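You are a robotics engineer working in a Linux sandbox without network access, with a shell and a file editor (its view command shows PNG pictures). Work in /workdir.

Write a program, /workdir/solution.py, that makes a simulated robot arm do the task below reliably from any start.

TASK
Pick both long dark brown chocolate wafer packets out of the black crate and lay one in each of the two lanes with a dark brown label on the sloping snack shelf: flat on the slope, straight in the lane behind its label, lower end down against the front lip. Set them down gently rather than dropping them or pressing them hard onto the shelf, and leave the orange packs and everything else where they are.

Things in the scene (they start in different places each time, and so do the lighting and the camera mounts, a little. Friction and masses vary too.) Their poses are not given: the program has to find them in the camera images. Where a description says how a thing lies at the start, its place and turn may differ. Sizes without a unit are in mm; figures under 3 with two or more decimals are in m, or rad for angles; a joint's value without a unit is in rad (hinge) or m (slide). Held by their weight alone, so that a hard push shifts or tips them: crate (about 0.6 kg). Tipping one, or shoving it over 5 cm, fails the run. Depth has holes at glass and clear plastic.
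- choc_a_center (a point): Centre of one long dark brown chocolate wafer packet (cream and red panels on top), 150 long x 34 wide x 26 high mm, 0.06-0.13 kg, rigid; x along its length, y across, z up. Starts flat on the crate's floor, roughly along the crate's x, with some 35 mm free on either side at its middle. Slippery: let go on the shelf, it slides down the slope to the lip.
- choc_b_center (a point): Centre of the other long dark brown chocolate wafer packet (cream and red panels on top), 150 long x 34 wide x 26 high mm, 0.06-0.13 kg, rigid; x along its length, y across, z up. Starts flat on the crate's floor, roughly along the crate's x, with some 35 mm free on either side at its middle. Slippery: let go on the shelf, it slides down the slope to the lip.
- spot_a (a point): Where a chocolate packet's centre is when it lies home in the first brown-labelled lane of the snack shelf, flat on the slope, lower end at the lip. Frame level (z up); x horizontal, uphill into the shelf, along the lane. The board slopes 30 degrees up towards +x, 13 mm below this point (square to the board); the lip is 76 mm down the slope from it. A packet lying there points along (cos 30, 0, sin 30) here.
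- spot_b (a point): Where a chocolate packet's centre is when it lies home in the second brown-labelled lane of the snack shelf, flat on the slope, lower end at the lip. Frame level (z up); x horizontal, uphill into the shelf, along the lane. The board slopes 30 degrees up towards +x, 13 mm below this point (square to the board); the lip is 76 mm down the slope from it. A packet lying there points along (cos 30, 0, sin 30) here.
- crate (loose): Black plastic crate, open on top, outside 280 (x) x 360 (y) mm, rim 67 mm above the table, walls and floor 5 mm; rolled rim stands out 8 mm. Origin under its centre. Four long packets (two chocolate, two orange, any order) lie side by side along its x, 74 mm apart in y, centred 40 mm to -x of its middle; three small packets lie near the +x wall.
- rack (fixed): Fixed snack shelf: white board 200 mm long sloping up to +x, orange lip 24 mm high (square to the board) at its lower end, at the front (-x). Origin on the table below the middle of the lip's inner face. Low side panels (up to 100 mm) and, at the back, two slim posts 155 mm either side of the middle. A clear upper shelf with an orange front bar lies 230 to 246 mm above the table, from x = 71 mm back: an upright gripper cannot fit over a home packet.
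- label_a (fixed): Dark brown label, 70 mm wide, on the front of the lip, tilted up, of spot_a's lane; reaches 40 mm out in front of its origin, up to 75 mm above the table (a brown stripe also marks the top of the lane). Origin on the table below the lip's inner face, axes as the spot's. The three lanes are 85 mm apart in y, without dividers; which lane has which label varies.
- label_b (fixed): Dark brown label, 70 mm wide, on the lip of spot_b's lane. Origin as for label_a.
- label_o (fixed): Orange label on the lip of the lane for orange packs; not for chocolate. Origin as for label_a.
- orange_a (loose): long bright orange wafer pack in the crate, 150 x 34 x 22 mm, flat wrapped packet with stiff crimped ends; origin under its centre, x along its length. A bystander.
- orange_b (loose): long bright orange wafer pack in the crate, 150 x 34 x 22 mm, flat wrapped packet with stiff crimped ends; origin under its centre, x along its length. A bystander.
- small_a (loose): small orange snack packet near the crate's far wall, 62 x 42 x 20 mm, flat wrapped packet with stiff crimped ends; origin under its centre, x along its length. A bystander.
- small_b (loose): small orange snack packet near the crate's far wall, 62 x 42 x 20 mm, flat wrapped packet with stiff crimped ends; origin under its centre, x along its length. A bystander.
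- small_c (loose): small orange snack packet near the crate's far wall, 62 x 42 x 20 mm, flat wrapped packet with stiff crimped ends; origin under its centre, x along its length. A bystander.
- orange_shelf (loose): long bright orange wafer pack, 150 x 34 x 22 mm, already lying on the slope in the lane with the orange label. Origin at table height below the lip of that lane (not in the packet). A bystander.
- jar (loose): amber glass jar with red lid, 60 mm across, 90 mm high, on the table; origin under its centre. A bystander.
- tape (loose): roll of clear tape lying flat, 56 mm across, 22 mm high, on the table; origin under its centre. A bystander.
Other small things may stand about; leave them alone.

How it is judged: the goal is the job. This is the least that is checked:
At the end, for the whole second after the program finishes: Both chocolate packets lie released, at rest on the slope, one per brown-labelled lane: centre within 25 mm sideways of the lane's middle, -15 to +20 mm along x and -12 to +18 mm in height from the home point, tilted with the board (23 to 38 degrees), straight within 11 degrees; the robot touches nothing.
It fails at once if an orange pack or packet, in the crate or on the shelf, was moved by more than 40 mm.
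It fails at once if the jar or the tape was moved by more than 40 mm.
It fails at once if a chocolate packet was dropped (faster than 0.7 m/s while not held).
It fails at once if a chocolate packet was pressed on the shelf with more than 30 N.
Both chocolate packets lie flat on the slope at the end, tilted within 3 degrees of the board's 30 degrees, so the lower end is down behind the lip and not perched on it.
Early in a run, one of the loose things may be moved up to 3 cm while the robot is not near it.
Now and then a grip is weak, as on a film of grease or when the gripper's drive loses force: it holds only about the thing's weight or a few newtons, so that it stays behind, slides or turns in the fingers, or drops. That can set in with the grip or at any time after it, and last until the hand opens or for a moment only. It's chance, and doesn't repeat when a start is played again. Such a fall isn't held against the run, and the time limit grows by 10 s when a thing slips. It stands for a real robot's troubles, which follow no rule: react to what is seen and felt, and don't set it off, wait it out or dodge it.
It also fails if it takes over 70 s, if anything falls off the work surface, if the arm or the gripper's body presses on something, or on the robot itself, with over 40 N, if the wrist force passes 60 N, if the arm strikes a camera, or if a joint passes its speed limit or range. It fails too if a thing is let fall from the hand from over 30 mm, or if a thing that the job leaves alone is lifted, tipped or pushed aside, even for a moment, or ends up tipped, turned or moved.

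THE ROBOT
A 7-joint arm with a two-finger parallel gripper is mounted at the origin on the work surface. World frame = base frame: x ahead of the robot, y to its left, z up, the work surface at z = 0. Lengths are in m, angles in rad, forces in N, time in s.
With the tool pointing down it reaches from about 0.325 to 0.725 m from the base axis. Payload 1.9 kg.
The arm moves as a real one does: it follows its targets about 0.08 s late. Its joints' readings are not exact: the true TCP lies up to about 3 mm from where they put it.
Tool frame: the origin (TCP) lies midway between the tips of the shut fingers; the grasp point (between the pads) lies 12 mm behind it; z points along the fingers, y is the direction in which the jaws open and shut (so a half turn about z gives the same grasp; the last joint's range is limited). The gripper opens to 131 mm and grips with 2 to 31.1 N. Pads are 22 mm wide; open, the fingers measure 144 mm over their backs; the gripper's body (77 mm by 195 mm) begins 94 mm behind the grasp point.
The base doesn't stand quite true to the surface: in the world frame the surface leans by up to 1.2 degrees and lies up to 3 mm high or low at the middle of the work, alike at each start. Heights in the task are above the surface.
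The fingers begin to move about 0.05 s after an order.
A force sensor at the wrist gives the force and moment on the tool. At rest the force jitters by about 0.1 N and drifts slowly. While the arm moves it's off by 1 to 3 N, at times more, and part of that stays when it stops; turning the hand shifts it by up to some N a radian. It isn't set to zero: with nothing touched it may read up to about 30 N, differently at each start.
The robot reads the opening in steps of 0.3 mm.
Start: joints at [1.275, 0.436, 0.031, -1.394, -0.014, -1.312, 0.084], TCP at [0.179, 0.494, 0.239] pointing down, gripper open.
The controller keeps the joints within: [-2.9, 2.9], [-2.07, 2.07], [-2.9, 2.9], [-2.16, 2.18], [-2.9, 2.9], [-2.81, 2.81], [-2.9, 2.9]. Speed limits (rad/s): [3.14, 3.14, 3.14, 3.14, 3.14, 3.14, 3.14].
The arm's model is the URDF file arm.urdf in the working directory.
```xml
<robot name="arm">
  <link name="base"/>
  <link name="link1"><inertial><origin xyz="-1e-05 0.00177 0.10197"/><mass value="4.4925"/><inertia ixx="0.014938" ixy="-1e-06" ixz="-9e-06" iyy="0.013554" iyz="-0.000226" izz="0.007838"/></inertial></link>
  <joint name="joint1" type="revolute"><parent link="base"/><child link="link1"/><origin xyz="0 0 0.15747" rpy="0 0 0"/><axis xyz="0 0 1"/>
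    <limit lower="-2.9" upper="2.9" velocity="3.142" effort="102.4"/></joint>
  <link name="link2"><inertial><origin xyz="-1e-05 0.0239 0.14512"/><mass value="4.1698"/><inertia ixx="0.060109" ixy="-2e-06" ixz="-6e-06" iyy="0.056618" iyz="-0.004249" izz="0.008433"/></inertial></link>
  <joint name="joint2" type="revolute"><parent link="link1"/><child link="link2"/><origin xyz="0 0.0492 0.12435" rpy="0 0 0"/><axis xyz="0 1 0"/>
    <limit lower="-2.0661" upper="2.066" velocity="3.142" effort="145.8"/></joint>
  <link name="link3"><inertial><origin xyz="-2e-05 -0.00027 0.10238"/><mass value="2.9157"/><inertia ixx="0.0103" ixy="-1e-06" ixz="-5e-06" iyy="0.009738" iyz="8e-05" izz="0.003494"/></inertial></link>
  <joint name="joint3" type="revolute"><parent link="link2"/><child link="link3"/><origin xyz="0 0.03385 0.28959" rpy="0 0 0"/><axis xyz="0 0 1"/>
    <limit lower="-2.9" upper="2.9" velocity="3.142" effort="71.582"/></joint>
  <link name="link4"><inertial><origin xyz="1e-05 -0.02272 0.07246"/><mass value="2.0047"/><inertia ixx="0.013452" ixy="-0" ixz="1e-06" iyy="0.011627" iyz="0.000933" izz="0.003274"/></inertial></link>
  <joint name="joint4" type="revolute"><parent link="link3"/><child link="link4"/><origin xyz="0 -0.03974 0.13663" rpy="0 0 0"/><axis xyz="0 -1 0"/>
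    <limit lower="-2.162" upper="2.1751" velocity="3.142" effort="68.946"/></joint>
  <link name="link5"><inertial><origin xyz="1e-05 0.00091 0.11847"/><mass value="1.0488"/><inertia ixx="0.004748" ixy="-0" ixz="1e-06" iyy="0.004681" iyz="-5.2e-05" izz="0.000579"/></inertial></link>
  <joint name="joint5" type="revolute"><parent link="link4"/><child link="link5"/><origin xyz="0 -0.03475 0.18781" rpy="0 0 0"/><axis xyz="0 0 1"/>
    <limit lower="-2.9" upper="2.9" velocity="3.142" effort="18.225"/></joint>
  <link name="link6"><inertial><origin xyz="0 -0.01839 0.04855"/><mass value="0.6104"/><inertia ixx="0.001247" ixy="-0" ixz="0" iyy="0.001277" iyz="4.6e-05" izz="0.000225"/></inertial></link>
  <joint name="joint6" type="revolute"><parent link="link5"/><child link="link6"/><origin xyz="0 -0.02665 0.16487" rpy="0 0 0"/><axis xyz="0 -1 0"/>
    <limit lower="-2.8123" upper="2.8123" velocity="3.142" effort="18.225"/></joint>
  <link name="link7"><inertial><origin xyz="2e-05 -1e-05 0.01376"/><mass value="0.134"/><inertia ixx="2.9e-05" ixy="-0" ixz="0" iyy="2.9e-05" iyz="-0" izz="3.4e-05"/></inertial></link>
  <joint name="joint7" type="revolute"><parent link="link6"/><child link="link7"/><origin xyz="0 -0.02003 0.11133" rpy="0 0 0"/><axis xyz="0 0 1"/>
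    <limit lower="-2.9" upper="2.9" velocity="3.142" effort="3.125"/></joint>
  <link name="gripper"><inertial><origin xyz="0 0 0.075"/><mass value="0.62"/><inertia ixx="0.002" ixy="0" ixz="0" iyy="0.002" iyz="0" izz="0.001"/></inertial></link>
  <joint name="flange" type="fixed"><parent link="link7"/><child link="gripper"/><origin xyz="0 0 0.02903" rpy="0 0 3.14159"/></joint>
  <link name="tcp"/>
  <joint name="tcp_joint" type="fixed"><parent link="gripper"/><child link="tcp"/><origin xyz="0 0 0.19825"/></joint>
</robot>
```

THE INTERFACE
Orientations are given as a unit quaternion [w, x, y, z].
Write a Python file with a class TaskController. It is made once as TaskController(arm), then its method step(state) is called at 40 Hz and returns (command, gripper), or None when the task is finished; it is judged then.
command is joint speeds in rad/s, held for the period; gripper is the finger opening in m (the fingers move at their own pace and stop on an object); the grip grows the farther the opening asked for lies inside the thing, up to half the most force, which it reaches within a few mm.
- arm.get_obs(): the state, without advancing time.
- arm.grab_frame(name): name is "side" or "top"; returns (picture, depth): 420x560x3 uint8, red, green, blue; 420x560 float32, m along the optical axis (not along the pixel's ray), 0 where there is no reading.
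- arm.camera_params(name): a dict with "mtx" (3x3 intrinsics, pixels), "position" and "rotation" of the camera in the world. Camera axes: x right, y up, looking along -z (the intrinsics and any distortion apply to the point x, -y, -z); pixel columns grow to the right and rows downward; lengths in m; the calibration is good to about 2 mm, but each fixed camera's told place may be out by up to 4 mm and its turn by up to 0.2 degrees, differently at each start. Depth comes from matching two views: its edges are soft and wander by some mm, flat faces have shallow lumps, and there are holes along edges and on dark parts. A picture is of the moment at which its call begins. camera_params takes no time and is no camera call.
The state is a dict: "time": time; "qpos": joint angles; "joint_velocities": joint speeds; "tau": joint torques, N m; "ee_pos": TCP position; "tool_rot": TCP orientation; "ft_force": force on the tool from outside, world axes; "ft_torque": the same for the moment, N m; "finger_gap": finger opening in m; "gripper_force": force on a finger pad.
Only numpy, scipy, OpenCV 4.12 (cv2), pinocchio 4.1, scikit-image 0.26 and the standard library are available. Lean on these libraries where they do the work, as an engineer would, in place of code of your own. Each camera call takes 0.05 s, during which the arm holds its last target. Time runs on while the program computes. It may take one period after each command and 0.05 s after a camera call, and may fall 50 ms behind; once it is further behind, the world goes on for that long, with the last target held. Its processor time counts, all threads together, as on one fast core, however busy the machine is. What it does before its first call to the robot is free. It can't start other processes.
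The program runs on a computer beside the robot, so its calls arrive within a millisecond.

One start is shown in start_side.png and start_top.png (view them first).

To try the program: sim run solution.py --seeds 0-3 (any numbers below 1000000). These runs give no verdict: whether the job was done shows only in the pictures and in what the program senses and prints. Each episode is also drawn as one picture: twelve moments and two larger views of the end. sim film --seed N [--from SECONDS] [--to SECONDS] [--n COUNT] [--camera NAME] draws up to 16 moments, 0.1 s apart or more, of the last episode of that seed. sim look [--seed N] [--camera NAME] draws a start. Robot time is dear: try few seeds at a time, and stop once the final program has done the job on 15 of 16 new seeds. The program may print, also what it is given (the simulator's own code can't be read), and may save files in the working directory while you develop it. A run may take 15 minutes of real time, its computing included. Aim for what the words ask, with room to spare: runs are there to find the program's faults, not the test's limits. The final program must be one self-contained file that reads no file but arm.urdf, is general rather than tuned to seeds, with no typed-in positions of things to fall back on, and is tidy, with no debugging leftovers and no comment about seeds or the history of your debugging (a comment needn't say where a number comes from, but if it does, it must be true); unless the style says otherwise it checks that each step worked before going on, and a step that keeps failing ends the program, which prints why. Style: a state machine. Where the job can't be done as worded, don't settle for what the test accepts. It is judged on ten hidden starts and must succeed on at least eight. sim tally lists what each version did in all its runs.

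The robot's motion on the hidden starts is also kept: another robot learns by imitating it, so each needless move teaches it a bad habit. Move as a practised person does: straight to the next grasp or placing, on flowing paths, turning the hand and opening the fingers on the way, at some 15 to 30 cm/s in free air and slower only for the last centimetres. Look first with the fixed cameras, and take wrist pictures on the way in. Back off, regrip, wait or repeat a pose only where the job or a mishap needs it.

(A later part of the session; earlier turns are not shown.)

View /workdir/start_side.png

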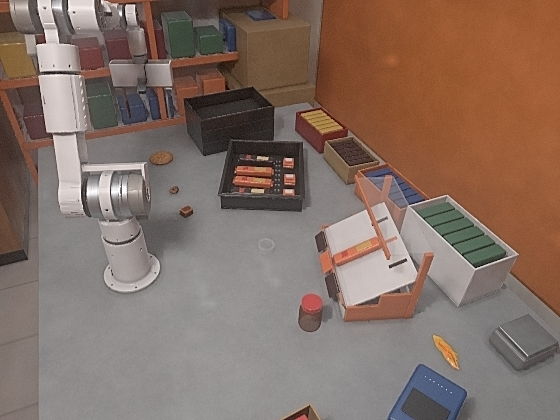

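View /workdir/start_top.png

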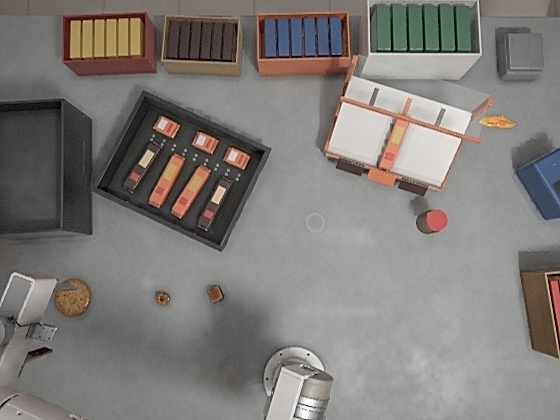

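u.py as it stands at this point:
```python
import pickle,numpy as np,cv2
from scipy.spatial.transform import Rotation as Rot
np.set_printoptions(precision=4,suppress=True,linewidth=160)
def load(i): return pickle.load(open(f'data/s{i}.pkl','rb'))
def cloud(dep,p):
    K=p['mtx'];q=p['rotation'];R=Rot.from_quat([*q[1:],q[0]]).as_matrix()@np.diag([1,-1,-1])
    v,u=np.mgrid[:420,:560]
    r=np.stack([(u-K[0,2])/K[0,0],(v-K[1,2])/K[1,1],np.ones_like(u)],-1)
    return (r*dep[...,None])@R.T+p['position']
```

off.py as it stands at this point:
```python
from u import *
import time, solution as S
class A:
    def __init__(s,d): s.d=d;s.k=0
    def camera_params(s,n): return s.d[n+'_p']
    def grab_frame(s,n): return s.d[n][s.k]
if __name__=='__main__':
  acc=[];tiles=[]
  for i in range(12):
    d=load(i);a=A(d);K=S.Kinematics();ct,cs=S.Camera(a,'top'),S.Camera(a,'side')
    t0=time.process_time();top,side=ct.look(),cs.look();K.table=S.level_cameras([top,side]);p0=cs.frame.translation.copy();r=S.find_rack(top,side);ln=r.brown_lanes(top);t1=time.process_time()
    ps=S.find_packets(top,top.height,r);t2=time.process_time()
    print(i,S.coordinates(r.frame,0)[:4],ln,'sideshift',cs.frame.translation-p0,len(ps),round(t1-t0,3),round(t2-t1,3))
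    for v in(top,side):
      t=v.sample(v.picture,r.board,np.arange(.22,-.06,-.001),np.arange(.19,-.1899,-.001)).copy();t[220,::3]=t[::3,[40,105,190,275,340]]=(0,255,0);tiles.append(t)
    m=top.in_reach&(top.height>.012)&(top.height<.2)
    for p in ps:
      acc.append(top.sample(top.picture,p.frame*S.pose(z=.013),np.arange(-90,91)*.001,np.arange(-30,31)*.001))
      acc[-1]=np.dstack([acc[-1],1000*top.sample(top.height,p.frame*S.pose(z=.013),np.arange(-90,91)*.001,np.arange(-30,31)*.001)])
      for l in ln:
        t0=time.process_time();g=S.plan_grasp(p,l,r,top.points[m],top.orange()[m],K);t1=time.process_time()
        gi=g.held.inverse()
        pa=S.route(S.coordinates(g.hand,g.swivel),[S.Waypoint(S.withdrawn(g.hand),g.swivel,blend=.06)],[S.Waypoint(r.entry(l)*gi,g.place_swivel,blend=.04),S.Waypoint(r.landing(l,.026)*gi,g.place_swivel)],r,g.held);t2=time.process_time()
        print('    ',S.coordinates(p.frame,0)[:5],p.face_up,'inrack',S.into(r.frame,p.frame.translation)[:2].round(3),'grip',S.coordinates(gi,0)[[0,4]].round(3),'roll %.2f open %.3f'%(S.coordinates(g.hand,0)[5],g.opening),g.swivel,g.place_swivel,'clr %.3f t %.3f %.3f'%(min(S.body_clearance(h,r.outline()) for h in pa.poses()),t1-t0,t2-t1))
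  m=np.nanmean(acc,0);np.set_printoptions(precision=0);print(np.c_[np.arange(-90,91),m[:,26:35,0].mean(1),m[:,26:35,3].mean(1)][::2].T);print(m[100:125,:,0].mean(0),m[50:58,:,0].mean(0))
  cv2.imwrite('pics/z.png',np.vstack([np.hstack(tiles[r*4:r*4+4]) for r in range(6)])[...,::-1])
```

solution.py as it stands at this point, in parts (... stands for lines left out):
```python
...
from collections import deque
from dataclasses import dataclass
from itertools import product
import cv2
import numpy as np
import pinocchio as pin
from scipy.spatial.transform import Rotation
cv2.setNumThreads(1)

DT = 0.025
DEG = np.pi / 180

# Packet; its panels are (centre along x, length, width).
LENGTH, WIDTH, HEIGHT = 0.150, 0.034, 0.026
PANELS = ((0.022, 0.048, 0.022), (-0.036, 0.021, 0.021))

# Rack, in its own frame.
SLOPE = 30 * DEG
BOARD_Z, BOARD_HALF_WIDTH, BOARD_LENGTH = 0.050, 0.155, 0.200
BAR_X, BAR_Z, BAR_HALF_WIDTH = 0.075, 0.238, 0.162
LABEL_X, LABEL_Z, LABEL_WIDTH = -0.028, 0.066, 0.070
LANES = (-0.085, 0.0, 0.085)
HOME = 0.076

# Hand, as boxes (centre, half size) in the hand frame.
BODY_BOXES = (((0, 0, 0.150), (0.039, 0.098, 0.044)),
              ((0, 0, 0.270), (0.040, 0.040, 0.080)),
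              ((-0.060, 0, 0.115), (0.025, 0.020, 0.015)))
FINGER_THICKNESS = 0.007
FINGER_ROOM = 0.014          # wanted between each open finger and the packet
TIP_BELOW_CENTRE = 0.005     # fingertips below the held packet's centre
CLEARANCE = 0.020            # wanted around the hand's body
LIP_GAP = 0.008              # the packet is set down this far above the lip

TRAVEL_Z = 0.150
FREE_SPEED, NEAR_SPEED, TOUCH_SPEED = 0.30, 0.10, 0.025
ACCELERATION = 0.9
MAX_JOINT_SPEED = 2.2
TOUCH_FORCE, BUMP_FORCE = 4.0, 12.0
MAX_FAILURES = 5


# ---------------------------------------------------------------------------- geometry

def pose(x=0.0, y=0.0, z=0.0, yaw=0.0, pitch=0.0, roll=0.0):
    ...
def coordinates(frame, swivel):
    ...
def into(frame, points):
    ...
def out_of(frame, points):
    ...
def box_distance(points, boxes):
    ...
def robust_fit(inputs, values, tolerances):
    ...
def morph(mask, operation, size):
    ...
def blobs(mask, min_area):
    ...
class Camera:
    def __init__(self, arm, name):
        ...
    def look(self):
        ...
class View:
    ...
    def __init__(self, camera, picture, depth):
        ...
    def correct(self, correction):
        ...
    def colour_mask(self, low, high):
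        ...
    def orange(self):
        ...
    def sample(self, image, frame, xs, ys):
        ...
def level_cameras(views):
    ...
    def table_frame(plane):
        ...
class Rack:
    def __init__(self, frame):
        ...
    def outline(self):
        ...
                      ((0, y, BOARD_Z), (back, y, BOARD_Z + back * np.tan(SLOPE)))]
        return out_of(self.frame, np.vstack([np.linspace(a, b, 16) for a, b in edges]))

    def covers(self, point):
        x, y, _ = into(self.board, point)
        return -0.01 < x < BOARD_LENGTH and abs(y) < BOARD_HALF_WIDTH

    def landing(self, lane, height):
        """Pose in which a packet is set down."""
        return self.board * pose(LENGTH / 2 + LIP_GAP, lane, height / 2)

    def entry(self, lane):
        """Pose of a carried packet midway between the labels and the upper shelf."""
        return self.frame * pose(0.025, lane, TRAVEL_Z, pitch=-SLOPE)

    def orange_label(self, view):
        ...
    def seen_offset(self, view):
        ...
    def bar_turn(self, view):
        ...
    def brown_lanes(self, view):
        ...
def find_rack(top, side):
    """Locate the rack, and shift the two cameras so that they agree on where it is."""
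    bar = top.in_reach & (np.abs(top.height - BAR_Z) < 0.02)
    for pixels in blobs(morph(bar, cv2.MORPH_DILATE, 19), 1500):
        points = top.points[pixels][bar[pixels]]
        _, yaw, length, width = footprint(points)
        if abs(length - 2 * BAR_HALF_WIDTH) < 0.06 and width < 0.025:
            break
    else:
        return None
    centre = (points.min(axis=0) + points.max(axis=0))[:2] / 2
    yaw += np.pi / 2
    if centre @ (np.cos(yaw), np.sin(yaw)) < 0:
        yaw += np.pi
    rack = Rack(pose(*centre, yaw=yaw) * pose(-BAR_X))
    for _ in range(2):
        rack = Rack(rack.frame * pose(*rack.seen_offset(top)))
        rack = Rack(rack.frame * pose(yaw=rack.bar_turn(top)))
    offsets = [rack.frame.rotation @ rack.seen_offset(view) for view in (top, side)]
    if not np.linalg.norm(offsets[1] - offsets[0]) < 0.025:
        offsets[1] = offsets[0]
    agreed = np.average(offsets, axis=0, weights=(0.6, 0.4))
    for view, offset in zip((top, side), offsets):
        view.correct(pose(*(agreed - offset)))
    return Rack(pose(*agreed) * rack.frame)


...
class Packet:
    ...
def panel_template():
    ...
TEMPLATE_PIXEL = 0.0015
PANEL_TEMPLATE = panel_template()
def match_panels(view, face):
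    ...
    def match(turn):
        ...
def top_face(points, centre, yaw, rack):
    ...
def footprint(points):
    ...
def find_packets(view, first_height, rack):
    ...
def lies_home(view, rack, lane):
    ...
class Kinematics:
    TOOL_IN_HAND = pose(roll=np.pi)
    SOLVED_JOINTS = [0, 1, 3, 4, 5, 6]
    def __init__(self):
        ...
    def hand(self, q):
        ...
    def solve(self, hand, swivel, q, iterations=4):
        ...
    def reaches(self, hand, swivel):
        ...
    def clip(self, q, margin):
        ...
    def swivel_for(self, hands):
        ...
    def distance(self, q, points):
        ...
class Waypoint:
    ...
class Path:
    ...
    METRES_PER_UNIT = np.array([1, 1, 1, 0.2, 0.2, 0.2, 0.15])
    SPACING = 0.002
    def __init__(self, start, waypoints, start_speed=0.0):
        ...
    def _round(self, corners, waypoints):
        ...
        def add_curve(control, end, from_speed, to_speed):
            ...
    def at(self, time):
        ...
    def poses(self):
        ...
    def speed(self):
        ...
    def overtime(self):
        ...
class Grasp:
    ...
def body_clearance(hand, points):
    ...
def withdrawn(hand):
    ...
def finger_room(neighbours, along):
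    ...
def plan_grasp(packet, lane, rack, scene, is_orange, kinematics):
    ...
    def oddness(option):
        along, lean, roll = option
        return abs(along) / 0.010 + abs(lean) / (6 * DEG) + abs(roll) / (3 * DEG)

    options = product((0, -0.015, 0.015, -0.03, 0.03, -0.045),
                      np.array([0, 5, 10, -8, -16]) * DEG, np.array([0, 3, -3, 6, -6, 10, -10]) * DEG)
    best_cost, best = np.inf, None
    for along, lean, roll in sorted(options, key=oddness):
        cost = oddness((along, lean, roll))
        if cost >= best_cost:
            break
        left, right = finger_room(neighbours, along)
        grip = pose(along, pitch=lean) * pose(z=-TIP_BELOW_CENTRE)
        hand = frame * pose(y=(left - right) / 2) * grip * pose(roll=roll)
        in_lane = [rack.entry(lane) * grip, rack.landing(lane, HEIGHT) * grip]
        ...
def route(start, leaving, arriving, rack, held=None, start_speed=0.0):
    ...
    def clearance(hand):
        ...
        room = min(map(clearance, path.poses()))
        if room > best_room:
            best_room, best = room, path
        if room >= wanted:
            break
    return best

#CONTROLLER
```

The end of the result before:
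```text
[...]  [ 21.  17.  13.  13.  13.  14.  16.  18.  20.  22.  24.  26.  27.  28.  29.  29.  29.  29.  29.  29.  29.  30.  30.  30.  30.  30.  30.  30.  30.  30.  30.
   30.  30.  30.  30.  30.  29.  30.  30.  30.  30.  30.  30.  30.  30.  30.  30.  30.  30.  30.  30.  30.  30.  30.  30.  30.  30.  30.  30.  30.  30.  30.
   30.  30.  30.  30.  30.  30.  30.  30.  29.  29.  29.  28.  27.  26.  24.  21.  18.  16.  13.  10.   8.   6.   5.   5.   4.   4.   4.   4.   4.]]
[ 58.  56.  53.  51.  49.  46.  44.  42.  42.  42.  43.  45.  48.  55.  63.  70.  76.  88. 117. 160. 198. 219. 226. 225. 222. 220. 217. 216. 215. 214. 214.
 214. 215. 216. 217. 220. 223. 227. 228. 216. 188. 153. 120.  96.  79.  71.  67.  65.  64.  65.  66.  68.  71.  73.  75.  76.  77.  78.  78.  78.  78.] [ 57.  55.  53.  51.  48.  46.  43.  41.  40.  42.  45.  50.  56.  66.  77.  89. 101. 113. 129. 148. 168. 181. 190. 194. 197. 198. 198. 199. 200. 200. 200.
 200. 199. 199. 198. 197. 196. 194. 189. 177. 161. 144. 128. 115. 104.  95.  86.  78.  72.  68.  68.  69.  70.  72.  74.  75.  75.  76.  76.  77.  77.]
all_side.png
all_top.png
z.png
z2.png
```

```bash
cd /workdir; cat > ctl.txt <<'E'

# ---------------------------------------------------------------------------- the job

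class TaskController:
    """A state machine: each state is a method that runs once a period and returns the next.

    survey -> approach -> close -> carry -> lower -> seat -> release -> approach (next packet)
                                                                     -> withdraw -> inspect
    A mishap leads to withdraw, and inspect then works out afresh what is left to do.
    """

    def __init__(self, arm):
        self.kinematics = Kinematics()
        self.top, self.side = Camera(arm, "top"), Camera(arm, "side")
        self.q_target = np.array(arm.get_obs()["qpos"], float)
        self.opening = MAX_OPENING
        self.state, self.entered = self.survey, 0.0
        self.path = self.grasp = self.rack = self.first_height = self.vantage = None
        self.lanes, self.filled, self.unchecked = [], set(), set()
        self.looked = False
        self.failures = 0
        self.forces, self.gaps = deque(maxlen=20), deque(maxlen=4)
        self.free_force = np.zeros(3)

    def step(self, state):
        self.time, self.q = state["time"], np.asarray(state["qpos"], float)
        self.hand = self.kinematics.hand(self.q)
        self.forces.append(np.asarray(state["ft_force"]) @ self.kinematics.table.rotation)
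        self.gaps.append(state["finger_gap"])
        following = self.state()
        if following is None:
            return None
        if following != self.state:
            self.state, self.entered, self.looked = following, self.time, False
        return self.follow_path(), self.opening

    # ------------------------------------------------------------------------ states

    def survey(self):
        top, side = self.top.look(), self.side.look()
        self.kinematics.table = self.kinematics.table * level_cameras([top, side])
        self.rack = find_rack(top, side)
        self.lanes = self.rack.brown_lanes(top) if self.rack else []
        if len(self.lanes) != 2:
            return self.survey if self.may_retry("cannot make out the shelf's lanes") else None
        self.first_height = top.height
        self.vantage = self.kinematics.hand(self.q)
        return self.begin_pick(top) or self.mishap("no chocolate packet can be picked")

    def approach(self):
        if self.bumped():
            return self.mishap("the hand met something on its way to a packet")
        if not self.looked and self.last_chance_to_look():
            self.looked = True
            self.update_grasp(self.top.look())
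        if self.path.overtime < 0.08:
            return self.approach
        self.opening = GRIP_OPENING
        return self.close

    def close(self):
        if self.unchecked and not self.looked:
            self.looked = True
            self.check_lanes([self.top.look(), self.side.look()])
            return self.close
        elapsed = self.time - self.entered
        if elapsed < 0.25 or (np.ptp(self.gaps) > 0.0007 and elapsed < 2):
            return self.close
        if not self.holding():
            return self.mishap("the fingers did not close on a packet")
        grasp, grip = self.grasp, self.grasp.held.inverse()
        landing, swivel = self.rack.landing(grasp.lane), grasp.place_swivel
        leaving = [Waypoint(withdrawn(grasp.hand), grasp.swivel, blend=0.06)]
        arriving = [Waypoint(self.rack.entry(grasp.lane) * grip, swivel, blend=0.035),
                    Waypoint(landing * pose(z=0.022) * grip, swivel, 0.15, blend=0.010),
                    Waypoint(landing * pose(z=0.005) * grip, swivel, 0.06),
                    Waypoint(landing * pose(z=-0.010) * grip, swivel, TOUCH_SPEED)]
        self.path = route(self.target(), leaving, arriving, self.rack, grasp.held)
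        return self.carry

    def carry(self):
        if not self.holding():
            return self.mishap("the packet slipped out of the fingers")
        if self.height_over_landing() > 0.04 or not self.over_lane():
            return self.carry
        self.free_force = np.mean(list(self.forces)[-4:], axis=0)
        return self.lower

    def lower(self):
        if not self.holding():
            return self.mishap("the packet slipped out of the fingers")
        # An early touch is one end of a packet that has turned in the fingers: ease it flat.
        limit = TOUCH_FORCE if self.height_over_landing() < 0.007 else LEVELLING_FORCE
        if self.push_along(self.rack.board.rotation[:, 2]) < limit and self.path.overtime < 0.1:
            return self.lower
        downhill = -self.rack.board.rotation[:, 0] * (LIP_GAP + 0.002)
        resting = pose(*self.rack.board.rotation[:, 2] * 0.001) * self.hand
        swivel = self.grasp.place_swivel
        self.path = Path(coordinates(resting, swivel),
                         [Waypoint(pose(*downhill) * resting, swivel, TOUCH_SPEED)])
        return self.seat

    def seat(self):
        if self.push_along(self.rack.board.rotation[:, 0]) < TOUCH_FORCE and self.path.overtime < 0:
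            return self.seat
        self.path = None
        self.opening = WIDTH + 2 * FINGER_ROOM
        return self.release

    def release(self):
        if self.gaps[-1] < WIDTH + FINGER_ROOM:
            if self.time - self.entered < 2:
                return self.release
            print("Stopping: the fingers do not open.")
            return None
        self.filled.add(self.grasp.lane)
        self.unchecked.add(self.grasp.lane)
        if len(self.filled) < len(self.lanes):
            return self.begin_pick(self.top.look()) or self.begin_withdrawal()
        return self.begin_withdrawal()

    def withdraw(self):
        return self.withdraw if self.path.overtime < 0.05 else self.inspect

    def inspect(self):
        top = self.top.look()
        self.check_lanes([top, self.side.look()])
        if len(self.filled) == len(self.lanes) and not self.unchecked:
            print("Done: both chocolate packets lie in their lanes.")
            return None
        following = self.begin_pick(top)
        if following is None and self.may_retry("a packet is out of sight or cannot be picked"):
            following = self.begin_withdrawal(self.vantage)
        return following

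    # ------------------------------------------------------------------------ transitions

    def may_retry(self, reason):
        self.failures += 1
        print(f"{'Retrying' if self.failures < MAX_FAILURES else 'Stopping'}: {reason}.")
        return self.failures < MAX_FAILURES

    def mishap(self, reason):
        return self.begin_withdrawal() if self.may_retry(reason) else None

    def begin_withdrawal(self, destination=None):
        start = self.target()
        if destination is None:
            self.path = Path(start, [Waypoint(withdrawn(pose(*start[:6])), start[6])])
        else:
            self.path = route(start, [], [Waypoint(destination, 0.0)], self.rack)
        return self.withdraw

    def begin_pick(self, view):
        """Set off for the nearest packet that is not home; None if there is none to pick."""
        packets = sorted(self.loose_packets(view), key=lambda p: (
            not self.rack.covers(p.frame.translation),
            np.linalg.norm(p.frame.translation - self.hand.translation)))
        for packet in packets:
            grasp = self.plan(packet, view)
            if grasp is not None:
                self.head_for(grasp)
                return self.approach
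        return None

    def update_grasp(self, view):
        """Steer to the packet's new place if it, or what lies beside it, has been moved."""
        def shift(packet):
            return np.linalg.norm(packet.frame.translation - self.grasp.packet.frame.translation)

        packet = min(self.loose_packets(view), key=shift, default=None)
        grasp = self.plan(packet, view) if packet and shift(packet) < 0.045 else None
        if grasp is not None:
            change = coordinates(self.grasp.hand.actInv(grasp.hand), 0) * Path.METRES_PER_UNIT
            if np.linalg.norm(change) + abs(grasp.opening - self.grasp.opening) > 0.005:
                self.head_for(grasp, self.path.speed)

    def plan(self, packet, view):
        across = into(self.rack.frame, packet.frame.translation)[1]
        free = [lane for lane in self.lanes if lane not in self.filled]
        if not free:
            return None
        lane = min(free, key=lambda y: abs(y - across))
        things = view.in_reach & (view.height > 0.012) & (view.height < 0.19)
        scene, is_orange = view.points[things], view.orange()[things]
        near = np.flatnonzero(np.linalg.norm(scene - packet.frame.translation, axis=1) < 0.25)
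        near = near[self.kinematics.distance(self.q, scene[near]) > 0.02]
        return plan_grasp(packet, lane, self.rack, scene[near], is_orange[near], self.kinematics)

    def head_for(self, grasp, start_speed=0.0):
        start = self.target()
        leaving = []
        if start[2] < TRAVEL_Z - 0.02 and not start_speed:
            leaving = [Waypoint(withdrawn(pose(*start[:6])), start[6], blend=0.035)]
        arriving = [Waypoint(withdrawn(grasp.hand), grasp.swivel, blend=0.07),
                    Waypoint(grasp.hand * pose(z=0.03), grasp.swivel),
                    Waypoint(grasp.hand, grasp.swivel, NEAR_SPEED)]
        self.path = route(start, leaving, arriving, self.rack, start_speed=start_speed)
        self.grasp, self.opening = grasp, grasp.opening

    # ------------------------------------------------------------------------ senses

    def holding(self):
        return HEIGHT - 0.003 < self.gaps[-1] < WIDTH + 0.010

    def bumped(self):
        return np.linalg.norm(self.forces[-1] - self.forces[0]) > BUMP_FORCE

    def push_along(self, direction):
        return (self.forces[-1] - self.free_force) @ direction

    def from_landing(self):
        return into(self.rack.landing(self.grasp.lane), (self.hand * self.grasp.held).translation)

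    def height_over_landing(self):
        return self.from_landing()[2]

    def over_lane(self):
        return np.linalg.norm(self.from_landing()[:2]) < 0.03 and self.path.overtime > -1.3

    def hides(self, q, camera, frame, margin):
        """Whether the arm, at these joint angles, hides a packet from a camera."""
        packet = out_of(frame, np.outer((-0.06, 0, 0.06), (1, 0, 0)))
        eye = np.broadcast_to(camera.frame.translation, packet.shape)
        return self.kinematics.distance(q, np.linspace(packet, eye, 50)).min() <= margin

    def last_chance_to_look(self):
        packet = self.grasp.packet.frame
        distance = np.linalg.norm((packet.translation - self.hand.translation)[:2])
        return distance < 0.11 or self.hides(self.q_target, self.top, packet, 0.02)

    def loose_packets(self, view):
        homes = [self.rack.home(lane).translation for lane in self.filled]
        return [packet for packet in find_packets(view, self.first_height, self.rack)
                if all(np.linalg.norm(packet.frame.translation - home) > 0.024 for home in homes)]

    def check_lanes(self, views):
        """Update which lanes are filled; a lane that the arm hides keeps its status."""
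        for lane in self.lanes:
            if any(lies_home(view, self.rack, lane) for view in views):
                self.filled.add(lane)
            elif all(self.hides(self.q, view.camera, self.rack.home(lane), 0.01) for view in views):
                continue
            else:
                self.filled.discard(lane)
            self.unchecked.discard(lane)

    # ------------------------------------------------------------------------ motion

    def target(self):
        return coordinates(self.kinematics.hand(self.q_target), self.q_target[2])

    def follow_path(self):
        """Joint speeds for the next stretch of the path, slowed where a joint would race."""
        if self.path is None:
            return np.zeros(7)
        point = self.path.at(self.path.clock + DT)
        goal = self.kinematics.solve(pose(*point[:6]), point[6], self.q_target)
        speeds = (self.kinematics.clip(goal, 0.02) - self.q_target) / DT
        share = MAX_JOINT_SPEED / max(MAX_JOINT_SPEED, np.abs(speeds).max())
        self.path.clock += share * DT
        self.q_target = self.q_target + share * speeds * DT
        return share * speeds
E
python - <<'E'
s=open('solution.py').read()
s=s.replace("#CONTROLLER\n",open('ctl.txt').read())
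s=s.replace('''    def landing(self, lane, height):
        """Pose in which a packet is set down."""
        return self.board * pose(LENGTH / 2 + LIP_GAP, lane, height / 2)
''','''    def home(self, lane):
        return self.board * pose(HOME, lane, HEIGHT / 2)

    def landing(self, lane):
        """Pose in which a packet first meets the board."""
        return self.home(lane) * pose(LIP_GAP)
''').replace("landing(lane, HEIGHT)","landing(lane)").replace("LIP_GAP = 0.008","LIP_GAP = 0.010")
s=s.replace("FINGER_THICKNESS = 0.007","MAX_OPENING, GRIP_OPENING = 0.131, 0.018\nFINGER_THICKNESS = 0.007")
s=s.replace("TOUCH_FORCE, BUMP_FORCE = 4.0, 12.0","TOUCH_FORCE, LEVELLING_FORCE, BUMP_FORCE = 3.5, 8.0, 12.0")
s=s.replace("((0.022, 0.048, 0.022), (-0.036,","((0.023, 0.048, 0.022), (-0.035,")
s=s.replace('''        rack = Rack(rack.frame * pose(*rack.seen_offset(top)))
''','''        offset = rack.seen_offset(top)
        if not np.isfinite(offset).all():
            return None
        rack = Rack(rack.frame * pose(*offset))
''')
open('solution.py','w').write(s)
E
cat > wrap.txt <<'E'

import pickle as _p
_Base=TaskController
class _Arm:
    def __init__(s,a): s.a=a;s.frames=[];s.c=None
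    def get_obs(s): return s.a.get_obs()
    def camera_params(s,n): return s.a.camera_params(n)
    def grab_frame(s,n):
        f=s.a.grab_frame(n);s.frames.append((s.c.time,n,s.c.q,f));return f
class TaskController(_Base):
    def __init__(s,arm):
        s._a=_Arm(arm);s._a.c=s;s._log=[];super().__init__(s._a)
        s._k=abs(hash(tuple(np.ravel(arm.camera_params('top')['position']))))%100000
    def head_for(s,g,v=0.):
        print('  t=%.2f head_for'%s.time,coordinates(g.hand,g.swivel).round(3),'lane',g.lane,'open %.3f'%g.opening,coordinates(g.held,g.place_swivel).round(3)[[0,4,6]],g.packet.face_up);super().head_for(g,v)
    def fault(s,r): return r
    def step(s,st):
        old=s.state.__name__;r=super().step(st)
        if r is not None: r=s.fault(r)
        s._log.append(dict(st,name=old,qt=s.q_target.copy(),hand=s.hand.homogeneous,tgt=s.target(),h=s.from_landing() if s.grasp else np.zeros(3)))
        if r is None:
            print('key',s._k,' '.join('%s@%.1f'%(b['name'],b['time'])+('(%.0f,%.0f)'%(b['h'][0]*1e3,b['h'][2]*1e3) if b['name'] in('seat','release') else '') for a,b in zip(s._log,s._log[1:]) if a['name']!=b['name']))
            _p.dump(dict(log=s._log,frames=s._a.frames,top_p=s._a.camera_params('top'),side_p=s._a.camera_params('side'),board=s.rack.board.homogeneous),open(f'/workdir/data/r{s._k}.pkl','wb'))
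        return r
E
cat solution.py wrap.txt > dev.py; sim run dev.py --seeds 3-4
```

```text
seed 3: ran (16.35 s)
  peaks (forces smoothed over 0.04 s; joint_speed as a share of its limit): {'wrist_N': 7.21, 'joint_speed': 0.66}
  printed:
      t=0.00 head_for [ 0.587  0.286  0.011  0.001 -0.     0.     0.   ] lane 0.085 open 0.062 [ 0.  -0.  -0.4] True
      t=1.52 head_for [ 0.587  0.285  0.012  0.005 -0.     0.175  0.   ] lane 0.085 open 0.062 [ 0.  -0.  -0.4] True
      t=7.05 head_for [ 0.596  0.136  0.01   0.095 -0.     0.     0.   ] lane -0.085 open 0.062 [ 0. -0.  0.] True
    Done: both chocolate packets lie in their lanes.
    key 61960 approach@0.1 close@3.0 carry@3.3 lower@5.8 seat@6.3(6,2) release@6.9(-2,4) approach@7.1 close@9.8 carry@10.1 lower@12.9 seat@13.6(3,-2) release@14.2(-4,0) withdraw@14.3 inspect@14.9
seed 4: ran (15.2 s)
  peaks (forces smoothed over 0.04 s; joint_speed as a share of its limit): {'wrist_N': 7.63, 'joint_speed': 0.7}
  printed:
      t=0.00 head_for [ 0.527  0.105  0.013 -0.255  0.     0.     0.   ] lane 0.085 open 0.062 [ 0.  -0.  -0.6] True
      t=1.75 head_for [ 0.526  0.104  0.014 -0.238  0.     0.105  0.   ] lane 0.085 open 0.062 [ 0.  -0.  -0.6] True
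      t=6.75 head_for [ 0.511  0.031  0.012 -0.178  0.    -0.105  0.   ] lane 0.0 open 0.062 [ 0.  -0.  -0.2] True
      t=7.40 head_for [ 0.511  0.032  0.012 -0.183  0.    -0.052  0.   ] lane 0.0 open 0.062 [ 0.  -0.  -0.2] True
    Done: both chocolate packets lie in their lanes.
    key 96747 approach@0.1 close@3.2 carry@3.5 lower@5.5 seat@6.0(5,2) release@6.6(-2,3) approach@6.8 close@9.3 carry@9.6 lower@11.8 seat@12.4(4,-2) release@13.0(-1,0) withdraw@13.2 inspect@13.8
seed 3 drawn, picture: /workdir/pics/film_14_3.png
seed 4 drawn, picture: /workdir/pics/film_14_4.png
2 run
```

View /workdir/pics/film_14_4.png

```bash
cd /workdir; cat > lg.py <<'E'
from u import *
import sys
d=pickle.load(open(f'data/r{sys.argv[1]}.pkl','rb'));a,b,k=float(sys.argv[2]),float(sys.argv[3]),int(sys.argv[4])
L=d['log'];B=d['board'][:3,:3];np.set_printoptions(precision=1)
for r in L[::k]:
  if a<=r['time']<=b: print('%.3f'%r['time'],r['name'][:5],r['hand'][:3,3]*1e3,'err',(r['tgt'][:3]-r['hand'][:3,3])@B*1e3,'h',r['h']*1e3,'F',(r['ft_force']-L[0]['ft_force'])@B,'g %.1f %.1f'%(r['finger_gap']*1e3,r['gripper_force']))
print([(round(x['time'],2),round(y['time']-x['time'],3)) for x,y in zip(L,L[1:]) if y['time']-x['time']>.03])
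F=[cv2.putText(f[3][0].copy(),'%.2f'%f[0],(5,20),0,.7,(0,255,0),2) for f in d['frames']][:15]
while len(F)%3:F.append(F[0]*0)
cv2.imwrite('pics/z.png',np.vstack([np.hstack(F[i:i+3]) for i in range(0,len(F),3)])[...,::-1])
E
python lg.py 96747 2.7 3.8 3; python lg.py 96747 5.3 7 2;python lg.py 96747 11.9 13.3 2
```

View /workdir/pics/z.png

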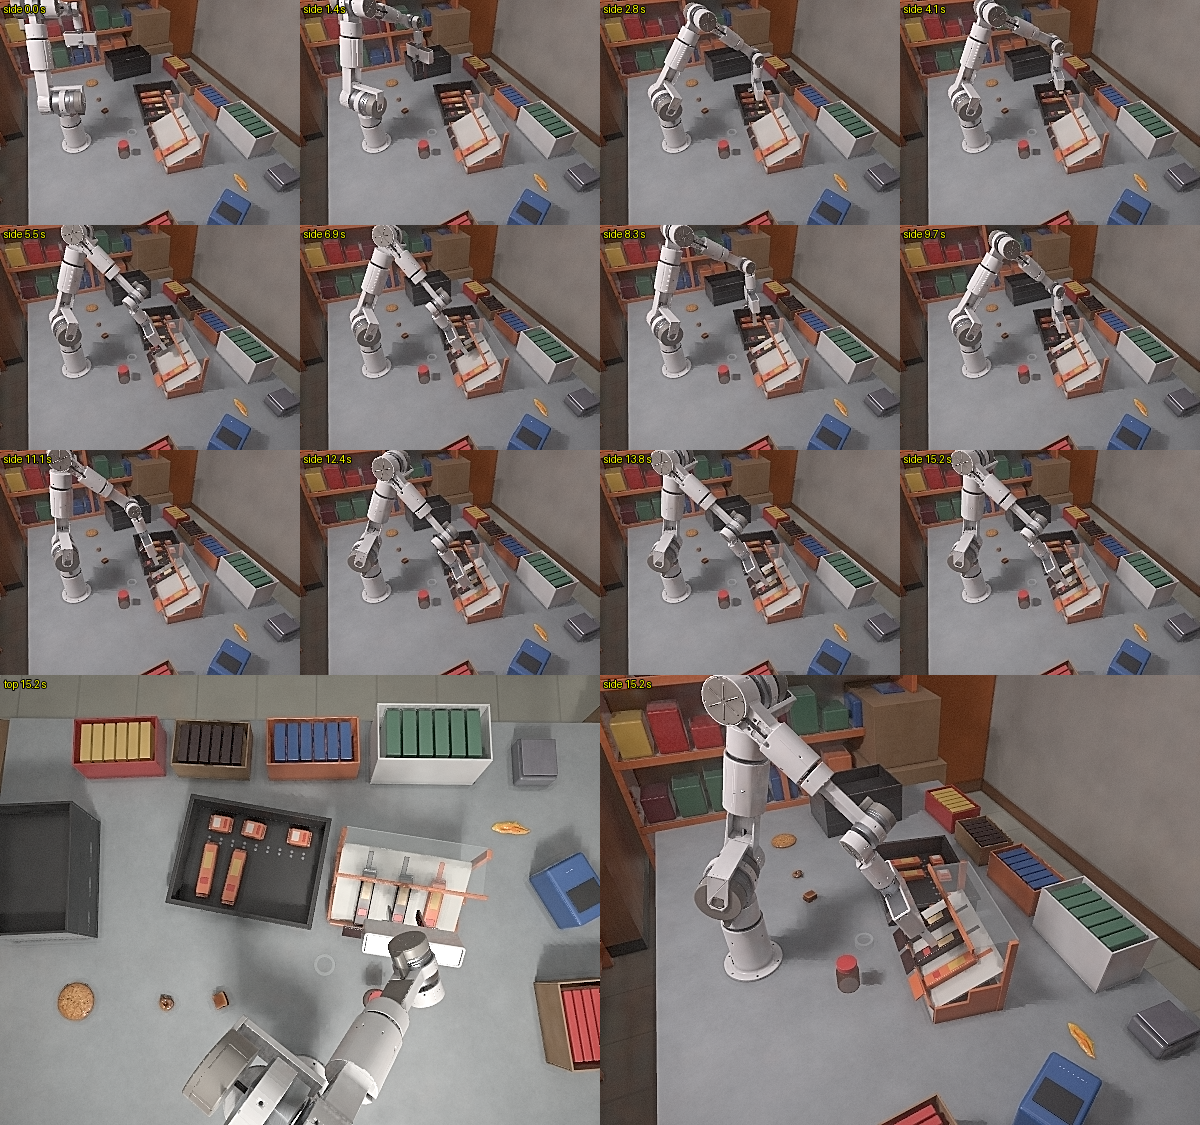

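```text
2.700 appro [527.4  96.5  68.4] err [-12.2   3.7 -16.2] h [ -2.3 253.  -34.3] F [-0.2  0.8 -1.2] g 62.0 0.0
2.775 appro [527.4  98.1  52.9] err [ -8.5   3.  -10.4] h [-10.2 254.6 -47.7] F [-0.4  0.8  0.2] g 62.0 0.0
2.850 appro [527.8  99.2  42.7] err [-7.4  2.6 -8. ] h [-15.1 255.8 -56.6] F [-0.1  1.2 -0.6] g 62.0 0.0
2.925 appro [529.3 100.4  36. ] err [-8.8  2.1 -8.1] h [-17.3 257.1 -63. ] F [0.7 1.7 0.7] g 62.0 0.0
3.000 appro [530.2 101.6  29.2] err [-9.5  1.5 -8.1] h [-20.2 258.5 -69.3] F [ 0.1  1.5 -0.1] g 62.0 0.0
3.075 appro [530.1 102.6  21.5] err [-7.1  0.9 -4.4] h [-24.2 259.4 -75.8] F [ 0.1  1.2 -0.4] g 62.0 0.0
3.150 appro [529.  103.2  15.8] err [-3.4  0.4 -0.4] h [-28.1 259.9 -80.2] F [-0.2  1.3 -0.1] g 62.0 0.0
3.225 close [529.5 103.3  14.9] err [-3.4  0.3  0.6] h [-28.1 260.1 -81.2] F [ 0.4  1.4 -0.4] g 62.0 0.0
3.300 close [530.1 103.4  15.4] err [-4.2  0.1  0.4] h [-27.3 260.2 -81. ] F [0.7 1.2 0.2] g 57.4 0.0
3.375 close [529.6 103.5  14.9] err [-3.4  0.1  0.6] h [-28.1 260.2 -81.2] F [ 0.2  1.3 -0.2] g 43.9 0.0
3.450 close [530.  103.6  15.4] err [-4.  -0.   0.4] h [-27.5 260.4 -81. ] F [ 1.   0.9 -0.9] g 35.3 15.1
3.525 carry [529.9 103.6  15.3] err [-3.2 -0.2  1.7] h [-27.6 260.4 -81.1] F [ 0.5  1.1 -0.4] g 35.3 15.1
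3.600 carry [529.5 103.6  15.5] err [-0.2 -0.7  6.2] h [-27.8 260.3 -80.7] F [ 0.4  1.6 -1.4] g 35.3 15.1
3.675 carry [527.8 103.5  18.8] err [ 5.  -1.5 12. ] h [-27.7 260.  -77. ] F [-1.6  1.2 -1.9] g 35.3 15.1
3.750 carry [527.8 102.8  28.5] err [ 7.9 -2.5 17.5] h [-22.7 259.3 -68.7] F [-0.7  1.3 -1.4] g 35.3 15.1
[(0.0, 0.125), (1.75, 0.075), (6.75, 0.075), (7.4, 0.075), (9.32, 0.125)]
5.300 carry [ 441.5 -133.8  148.9] err [ -1.9  -9.6 -13. ] h [-7.6 12.8 61. ] F [-1.2  1.1 -0.4] g 35.3 15.1
5.350 carry [ 444.3 -140.4  146.1] err [ -1.2  -5.9 -15.9] h [-5.7  6.7 56.7] F [-1.8  0.1 -0.6] g 35.3 15.1
5.400 carry [ 448.5 -145.1  142.4] err [ -0.7  -2.8 -17.8] h [-3.4  2.8 50.9] F [-1.3  0.6 -0.4] g 35.3 15.1
5.450 carry [ 454.  -148.6  137.4] err [ -1.1  -0.1 -17.5] h [-0.7  0.1 43.7] F [-1.4  0.1 -1.2] g 35.3 15.1
5.500 lower [ 459.9 -150.4  131.7] err [ -2.3   0.8 -15.3] h [ 1.6 -0.8 35.7] F [-0.7  0.5 -1.5] g 35.3 15.1
5.550 lower [ 465.5 -150.6  126.4] err [ -4.    0.2 -12.5] h [ 3.9 -0.2 28.4] F [-0.5  1.4 -1.7] g 35.3 15.1
5.600 lower [ 469.5 -151.1  121.8] err [ -5.   0. -10.] h [ 5.  -0.  22.3] F [-0.   1.6 -1.7] g 35.3 15.1
5.650 lower [ 471.9 -151.7  117.9] err [-5.3  0.2 -8.4] h [ 5.3 -0.2 17.7] F [-0.5  1.2 -1.4] g 35.3 15.1
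5.700 lower [ 473.8 -151.8  114.9] err [-5.4  0.  -7.8] h [ 5.4 -0.  14.2] F [ 0.1  0.8 -0.8] g 35.3 15.1
5.750 lower [ 475.6 -151.8  112.4] err [-5.7 -0.2 -7.3] h [ 5.6  0.2 11.2] F [-0.2  1.3 -0.8] g 35.3 15.1
5.800 lower [ 477.1 -152.1  110. ] err [-5.9 -0.2 -5.9] h [5.8 0.2 8.3] F [-0.1  1.1 -0.8] g 35.3 15.1
5.850 lower [ 478.2 -152.3  107.7] err [-5.7 -0.2 -4.6] h [5.6 0.2 5.7] F [-0.9  0.8 -1.2] g 35.3 15.1
5.900 lower [ 478.9 -152.3  106.1] err [-5.5 -0.2 -4.1] h [5.4 0.2 4. ] F [-0.8  0.9 -0.8] g 35.3 15.1
5.950 lower [ 479.5 -152.7  104.9] err [-5.4  0.  -4. ] h [ 5.4 -0.   2.6] F [-0.8  0.8 -0.9] g 35.3 15.1
6.000 seat [ 479.9 -153.   104.2] err [-0.7  0.1  1.2] h [ 5.4 -0.3  1.7] F [-0.6  1.8 10.5] g 35.3 15.1
6.050 seat [ 480.1 -153.3  104.4] err [-1.6  0.4  1.1] h [ 5.7 -0.6  1.8] F [-1.7  1.3 -0.2] g 35.3 15.1
6.100 seat [ 481.6 -153.7  106.9] err [-5.2  0.6 -0.3] h [ 8.3 -0.8  3.2] F [-0.1  1.7 -1. ] g 35.3 15.1
6.150 seat [ 481.9 -154.8  108.3] err [-7.5  1.7 -1.3] h [ 9.3 -1.8  4.2] F [-0.3  0.6 -0.8] g 35.3 15.1
6.200 seat [ 481.3 -154.3  107.3] err [-7.7  1.3 -0.7] h [ 8.3 -1.4  3.7] F [-0.1  1.3 -1.2] g 35.3 15.1
6.250 seat [ 480.  -153.2  106.3] err [-7.2  0.4 -0.6] h [ 6.5 -0.5  3.6] F [-0.7  1.6 -0.9] g 35.3 15.1
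6.300 seat [ 478.6 -153.7  105.7] err [-7.   1.1 -0.7] h [ 5.1 -1.2  3.7] F [-0.5  0.6 -0.5] g 35.3 15.1
6.350 seat [ 477.3 -153.8  104.6] err [-6.6  1.3 -0.4] h [ 3.4 -1.5  3.4] F [-0.9  0.3 -0.8] g 35.3 15.1
6.400 seat [ 476.1 -153.1  103.8] err [-6.3  0.8 -0.3] h [ 1.9 -1.   3.3] F [-0.3  0.9 -1. ] g 35.3 15.1
6.450 seat [ 475.  -153.2  103.2] err [-6.1  1.1 -0.3] h [ 0.7 -1.2  3.3] F [-0.6  0.8 -1.2] g 35.3 15.1
6.500 seat [ 473.8 -153.3  102.4] err [-5.3  1.3 -0.3] h [-0.7 -1.5  3.2] F [-0.7  1.1 -1.1] g 35.3 15.1
6.550 seat [ 473.  -153.1  101.9] err [-5.   1.3 -0.3] h [-1.7 -1.4  3.2] F [ 0.7  1.2 -1.2] g 35.3 15.1
6.600 seat [ 473.  -153.1  102. ] err [-5.   1.3 -0.3] h [-1.7 -1.4  3.3] F [ 0.6  1.2 -0.9] g 35.3 15.1
6.650 relea [ 472.9 -153.2  102.1] err [-5.   1.4 -0.4] h [-1.7 -1.5  3.4] F [ 1.1  1.1 -0.8] g 35.3 15.1
6.700 relea [ 472.3 -153.2  101.7] err [-4.3  1.4 -0.5] h [-2.3 -1.6  3.4] F [ 0.1  0.7 -0.5] g 39.9 0.0
6.750 relea [ 471.8 -153.2  101.4] err [-3.8  1.5  0.3] h [-2.9 83.3  3.4] F [-0.   0.9 -0.3] g 48.5 0.0
6.850 appro [ 471.9 -153.1  101.5] err [-3.9  1.4  2.1] h [-2.8 83.4  3.4] F [ 0.2  1.1 -0.4] g 60.4 0.0
6.900 appro [ 471.2 -153.2  101.8] err [-3.5  1.6  6. ] h [-3.2 83.2  4. ] F [ 0.5  1.3 -1. ] g 61.4 0.0
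6.950 appro [ 469.6 -153.4  103.3] err [-3.   2.1 10.6] h [-3.8 82.8  6.1] F [ 0.5  1.4 -0.8] g 61.7 0.0
7.000 appro [ 467.  -153.2  106.9] err [-2.6  2.3 15.2] h [-4.3 82.6 10.5] F [ 0.4  0.9 -1.4] g 62.0 0.0
[(0.0, 0.125), (1.75, 0.075), (6.75, 0.075), (7.4, 0.075), (9.32, 0.125)]
11.900 lower [ 453.4 -237.1  123.7] err [ -3.6   2.4 -11.7] h [ 3.6 -2.4 25.3] F [-0.3  0.4 -0.5] g 34.6 15.2
11.950 lower [ 456.4 -237.5  119.4] err [-4.1  2.4 -9.6] h [ 4.  -2.4 20.1] F [-0.2  0.8 -0.5] g 34.6 15.2
12.000 lower [ 458.5 -237.7  116.1] err [-4.3  2.3 -8.7] h [ 4.3 -2.3 16.2] F [-0.1  0.5 -1.2] g 34.6 15.2
12.050 lower [ 460.4 -238.   113.4] err [-4.5  2.3 -8.3] h [ 4.5 -2.3 13. ] F [-0.6  0.7 -0.9] g 34.6 15.2
12.100 lower [ 462.1 -238.4  110.7] err [-4.7  2.4 -6.9] h [ 4.7 -2.4  9.8] F [-0.3  0.7 -0.8] g 34.6 15.2
12.150 lower [ 463.4 -238.5  107.9] err [-4.4  2.3 -5. ] h [ 4.4 -2.3  6.6] F [-0.5  1.  -0.9] g 34.6 15.2
12.200 lower [ 464.  -238.4  105.6] err [-3.8  2.1 -3.9] h [ 3.8 -2.1  4.3] F [-0.6  1.4 -1.4] g 34.6 15.2
12.250 lower [ 464.7 -238.6  104.3] err [-3.8  2.2 -3.8] h [ 3.7 -2.2  2.9] F [-0.7  1.6 -1.2] g 34.6 15.2
12.300 lower [ 465.6 -238.8  103.3] err [-4.   2.2 -3.7] h [ 4.  -2.2  1.6] F [-0.8  0.8 -1. ] g 34.6 15.2
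12.350 lower [ 466.3 -238.8  102.1] err [-4.1  2.1 -3.5] h [ 4.  -2.1  0.1] F [ 0.1  1.1 -0.6] g 34.6 15.2
12.400 lower [ 466.9 -238.8  100.8] err [-3.9  2.1 -3.4] h [ 3.9 -2.1 -1.2] F [-0.2  1.  -0.4] g 34.6 15.2
12.450 seat [ 467.2 -238.7  100.3] err [-0.6  0.   1.2] h [ 3.8 -1.9 -1.8] F [-1.1  3.   8.1] g 34.3 15.2
12.500 seat [ 467.4 -239.   100.2] err [-1.4  0.3  1.4] h [ 4.  -2.2 -2. ] F [-2.   2.2  0.6] g 34.0 15.4
12.550 seat [ 468.4 -240.6  102.1] err [-4.5  1.7  0.3] h [ 6.  -3.6 -1. ] F [ 0.2  0.9 -1.4] g 34.0 15.4
12.600 seat [ 468.4 -241.2  103.2] err [-6.4  2.3 -0.6] h [ 6.7 -4.2 -0.1] F [-0.6  1.1 -0.5] g 34.0 15.4
12.650 seat [ 468.  -241.   102.7] err [-6.9  2.2 -0.3] h [ 6.  -4.1 -0.3] F [ 0.1  1.3 -1.1] g 34.0 15.4
12.700 seat [ 466.5 -240.5  101.7] err [-6.4  1.9 -0.2] h [ 4.2 -3.8 -0.4] F [-0.7  1.4 -0.9] g 34.0 15.4
12.750 seat [ 465.  -240.6  101. ] err [-6.   2.2 -0.3] h [ 2.6 -4.1 -0.3] F [-0.9  0.9 -0.5] g 34.0 15.4
12.800 seat [ 463.9 -240.5  100.3] err [-6.   2.3 -0.3] h [ 1.3 -4.2 -0.4] F [-0.5  0.7 -1.2] g 34.0 15.4
12.850 seat [ 462.8 -240.2   99.7] err [-5.9  2.2 -0.3] h [-0.1 -4.1 -0.3] F [-0.5  1.  -1. ] g 34.0 15.4
12.900 seat [ 462.1 -240.4   99.4] err [-6.2  2.5 -0.4] h [-0.7 -4.4 -0.2] F [ 0.6  1.  -1. ] g 34.0 15.4
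12.950 seat [ 462.  -240.5   99.5] err [-6.8  2.5 -0.6] h [-0.8 -4.4 -0.1] F [ 1.9  1.2 -0.9] g 34.0 15.4
13.000 seat [ 461.9 -240.5   99.7] err [-7.1  2.6 -0.8] h [-0.8 -4.5  0.1] F [ 3.3  1.4 -1. ] g 34.0 15.4
13.050 relea [ 461.8 -240.5   99.7] err [-7.1  2.6 -0.8] h [-0.8 -4.5  0.1] F [ 4.3  1.4 -0.9] g 34.0 15.4
13.100 relea [ 459.3 -239.9   98.2] err [-4.   2.4 -0.8] h [-3.8 -4.3  0.2] F [-0.8  1.6 -0. ] g 38.9 0.0
13.150 relea [ 457.6 -239.7   96.8] err [-1.9  2.5 -0.5] h [-5.9 -4.4 -0.2] F [-0.8  0.8 -0.5] g 47.5 0.0
13.200 withd [ 458.2 -239.4   97.4] err [-2.7  2.1  0.8] h [-5.1 -4.   0. ] F [ 0.3  1.6 -0.2] g 56.4 0.0
13.250 withd [ 458.2 -239.6   97.7] err [-2.8  2.3  3.6] h [-5.  -4.2  0.3] F [ 0.2  1.4 -0.3] g 60.1 0.0
13.300 withd [ 457.  -239.6   98.1] err [-2.1  2.5  8.3] h [-5.8 -4.3  1.2] F [-0.1  1.3 -0.6] g 61.4 0.0
[(0.0, 0.125), (1.75, 0.075), (6.75, 0.075), (7.4, 0.075), (9.32, 0.125)]
```

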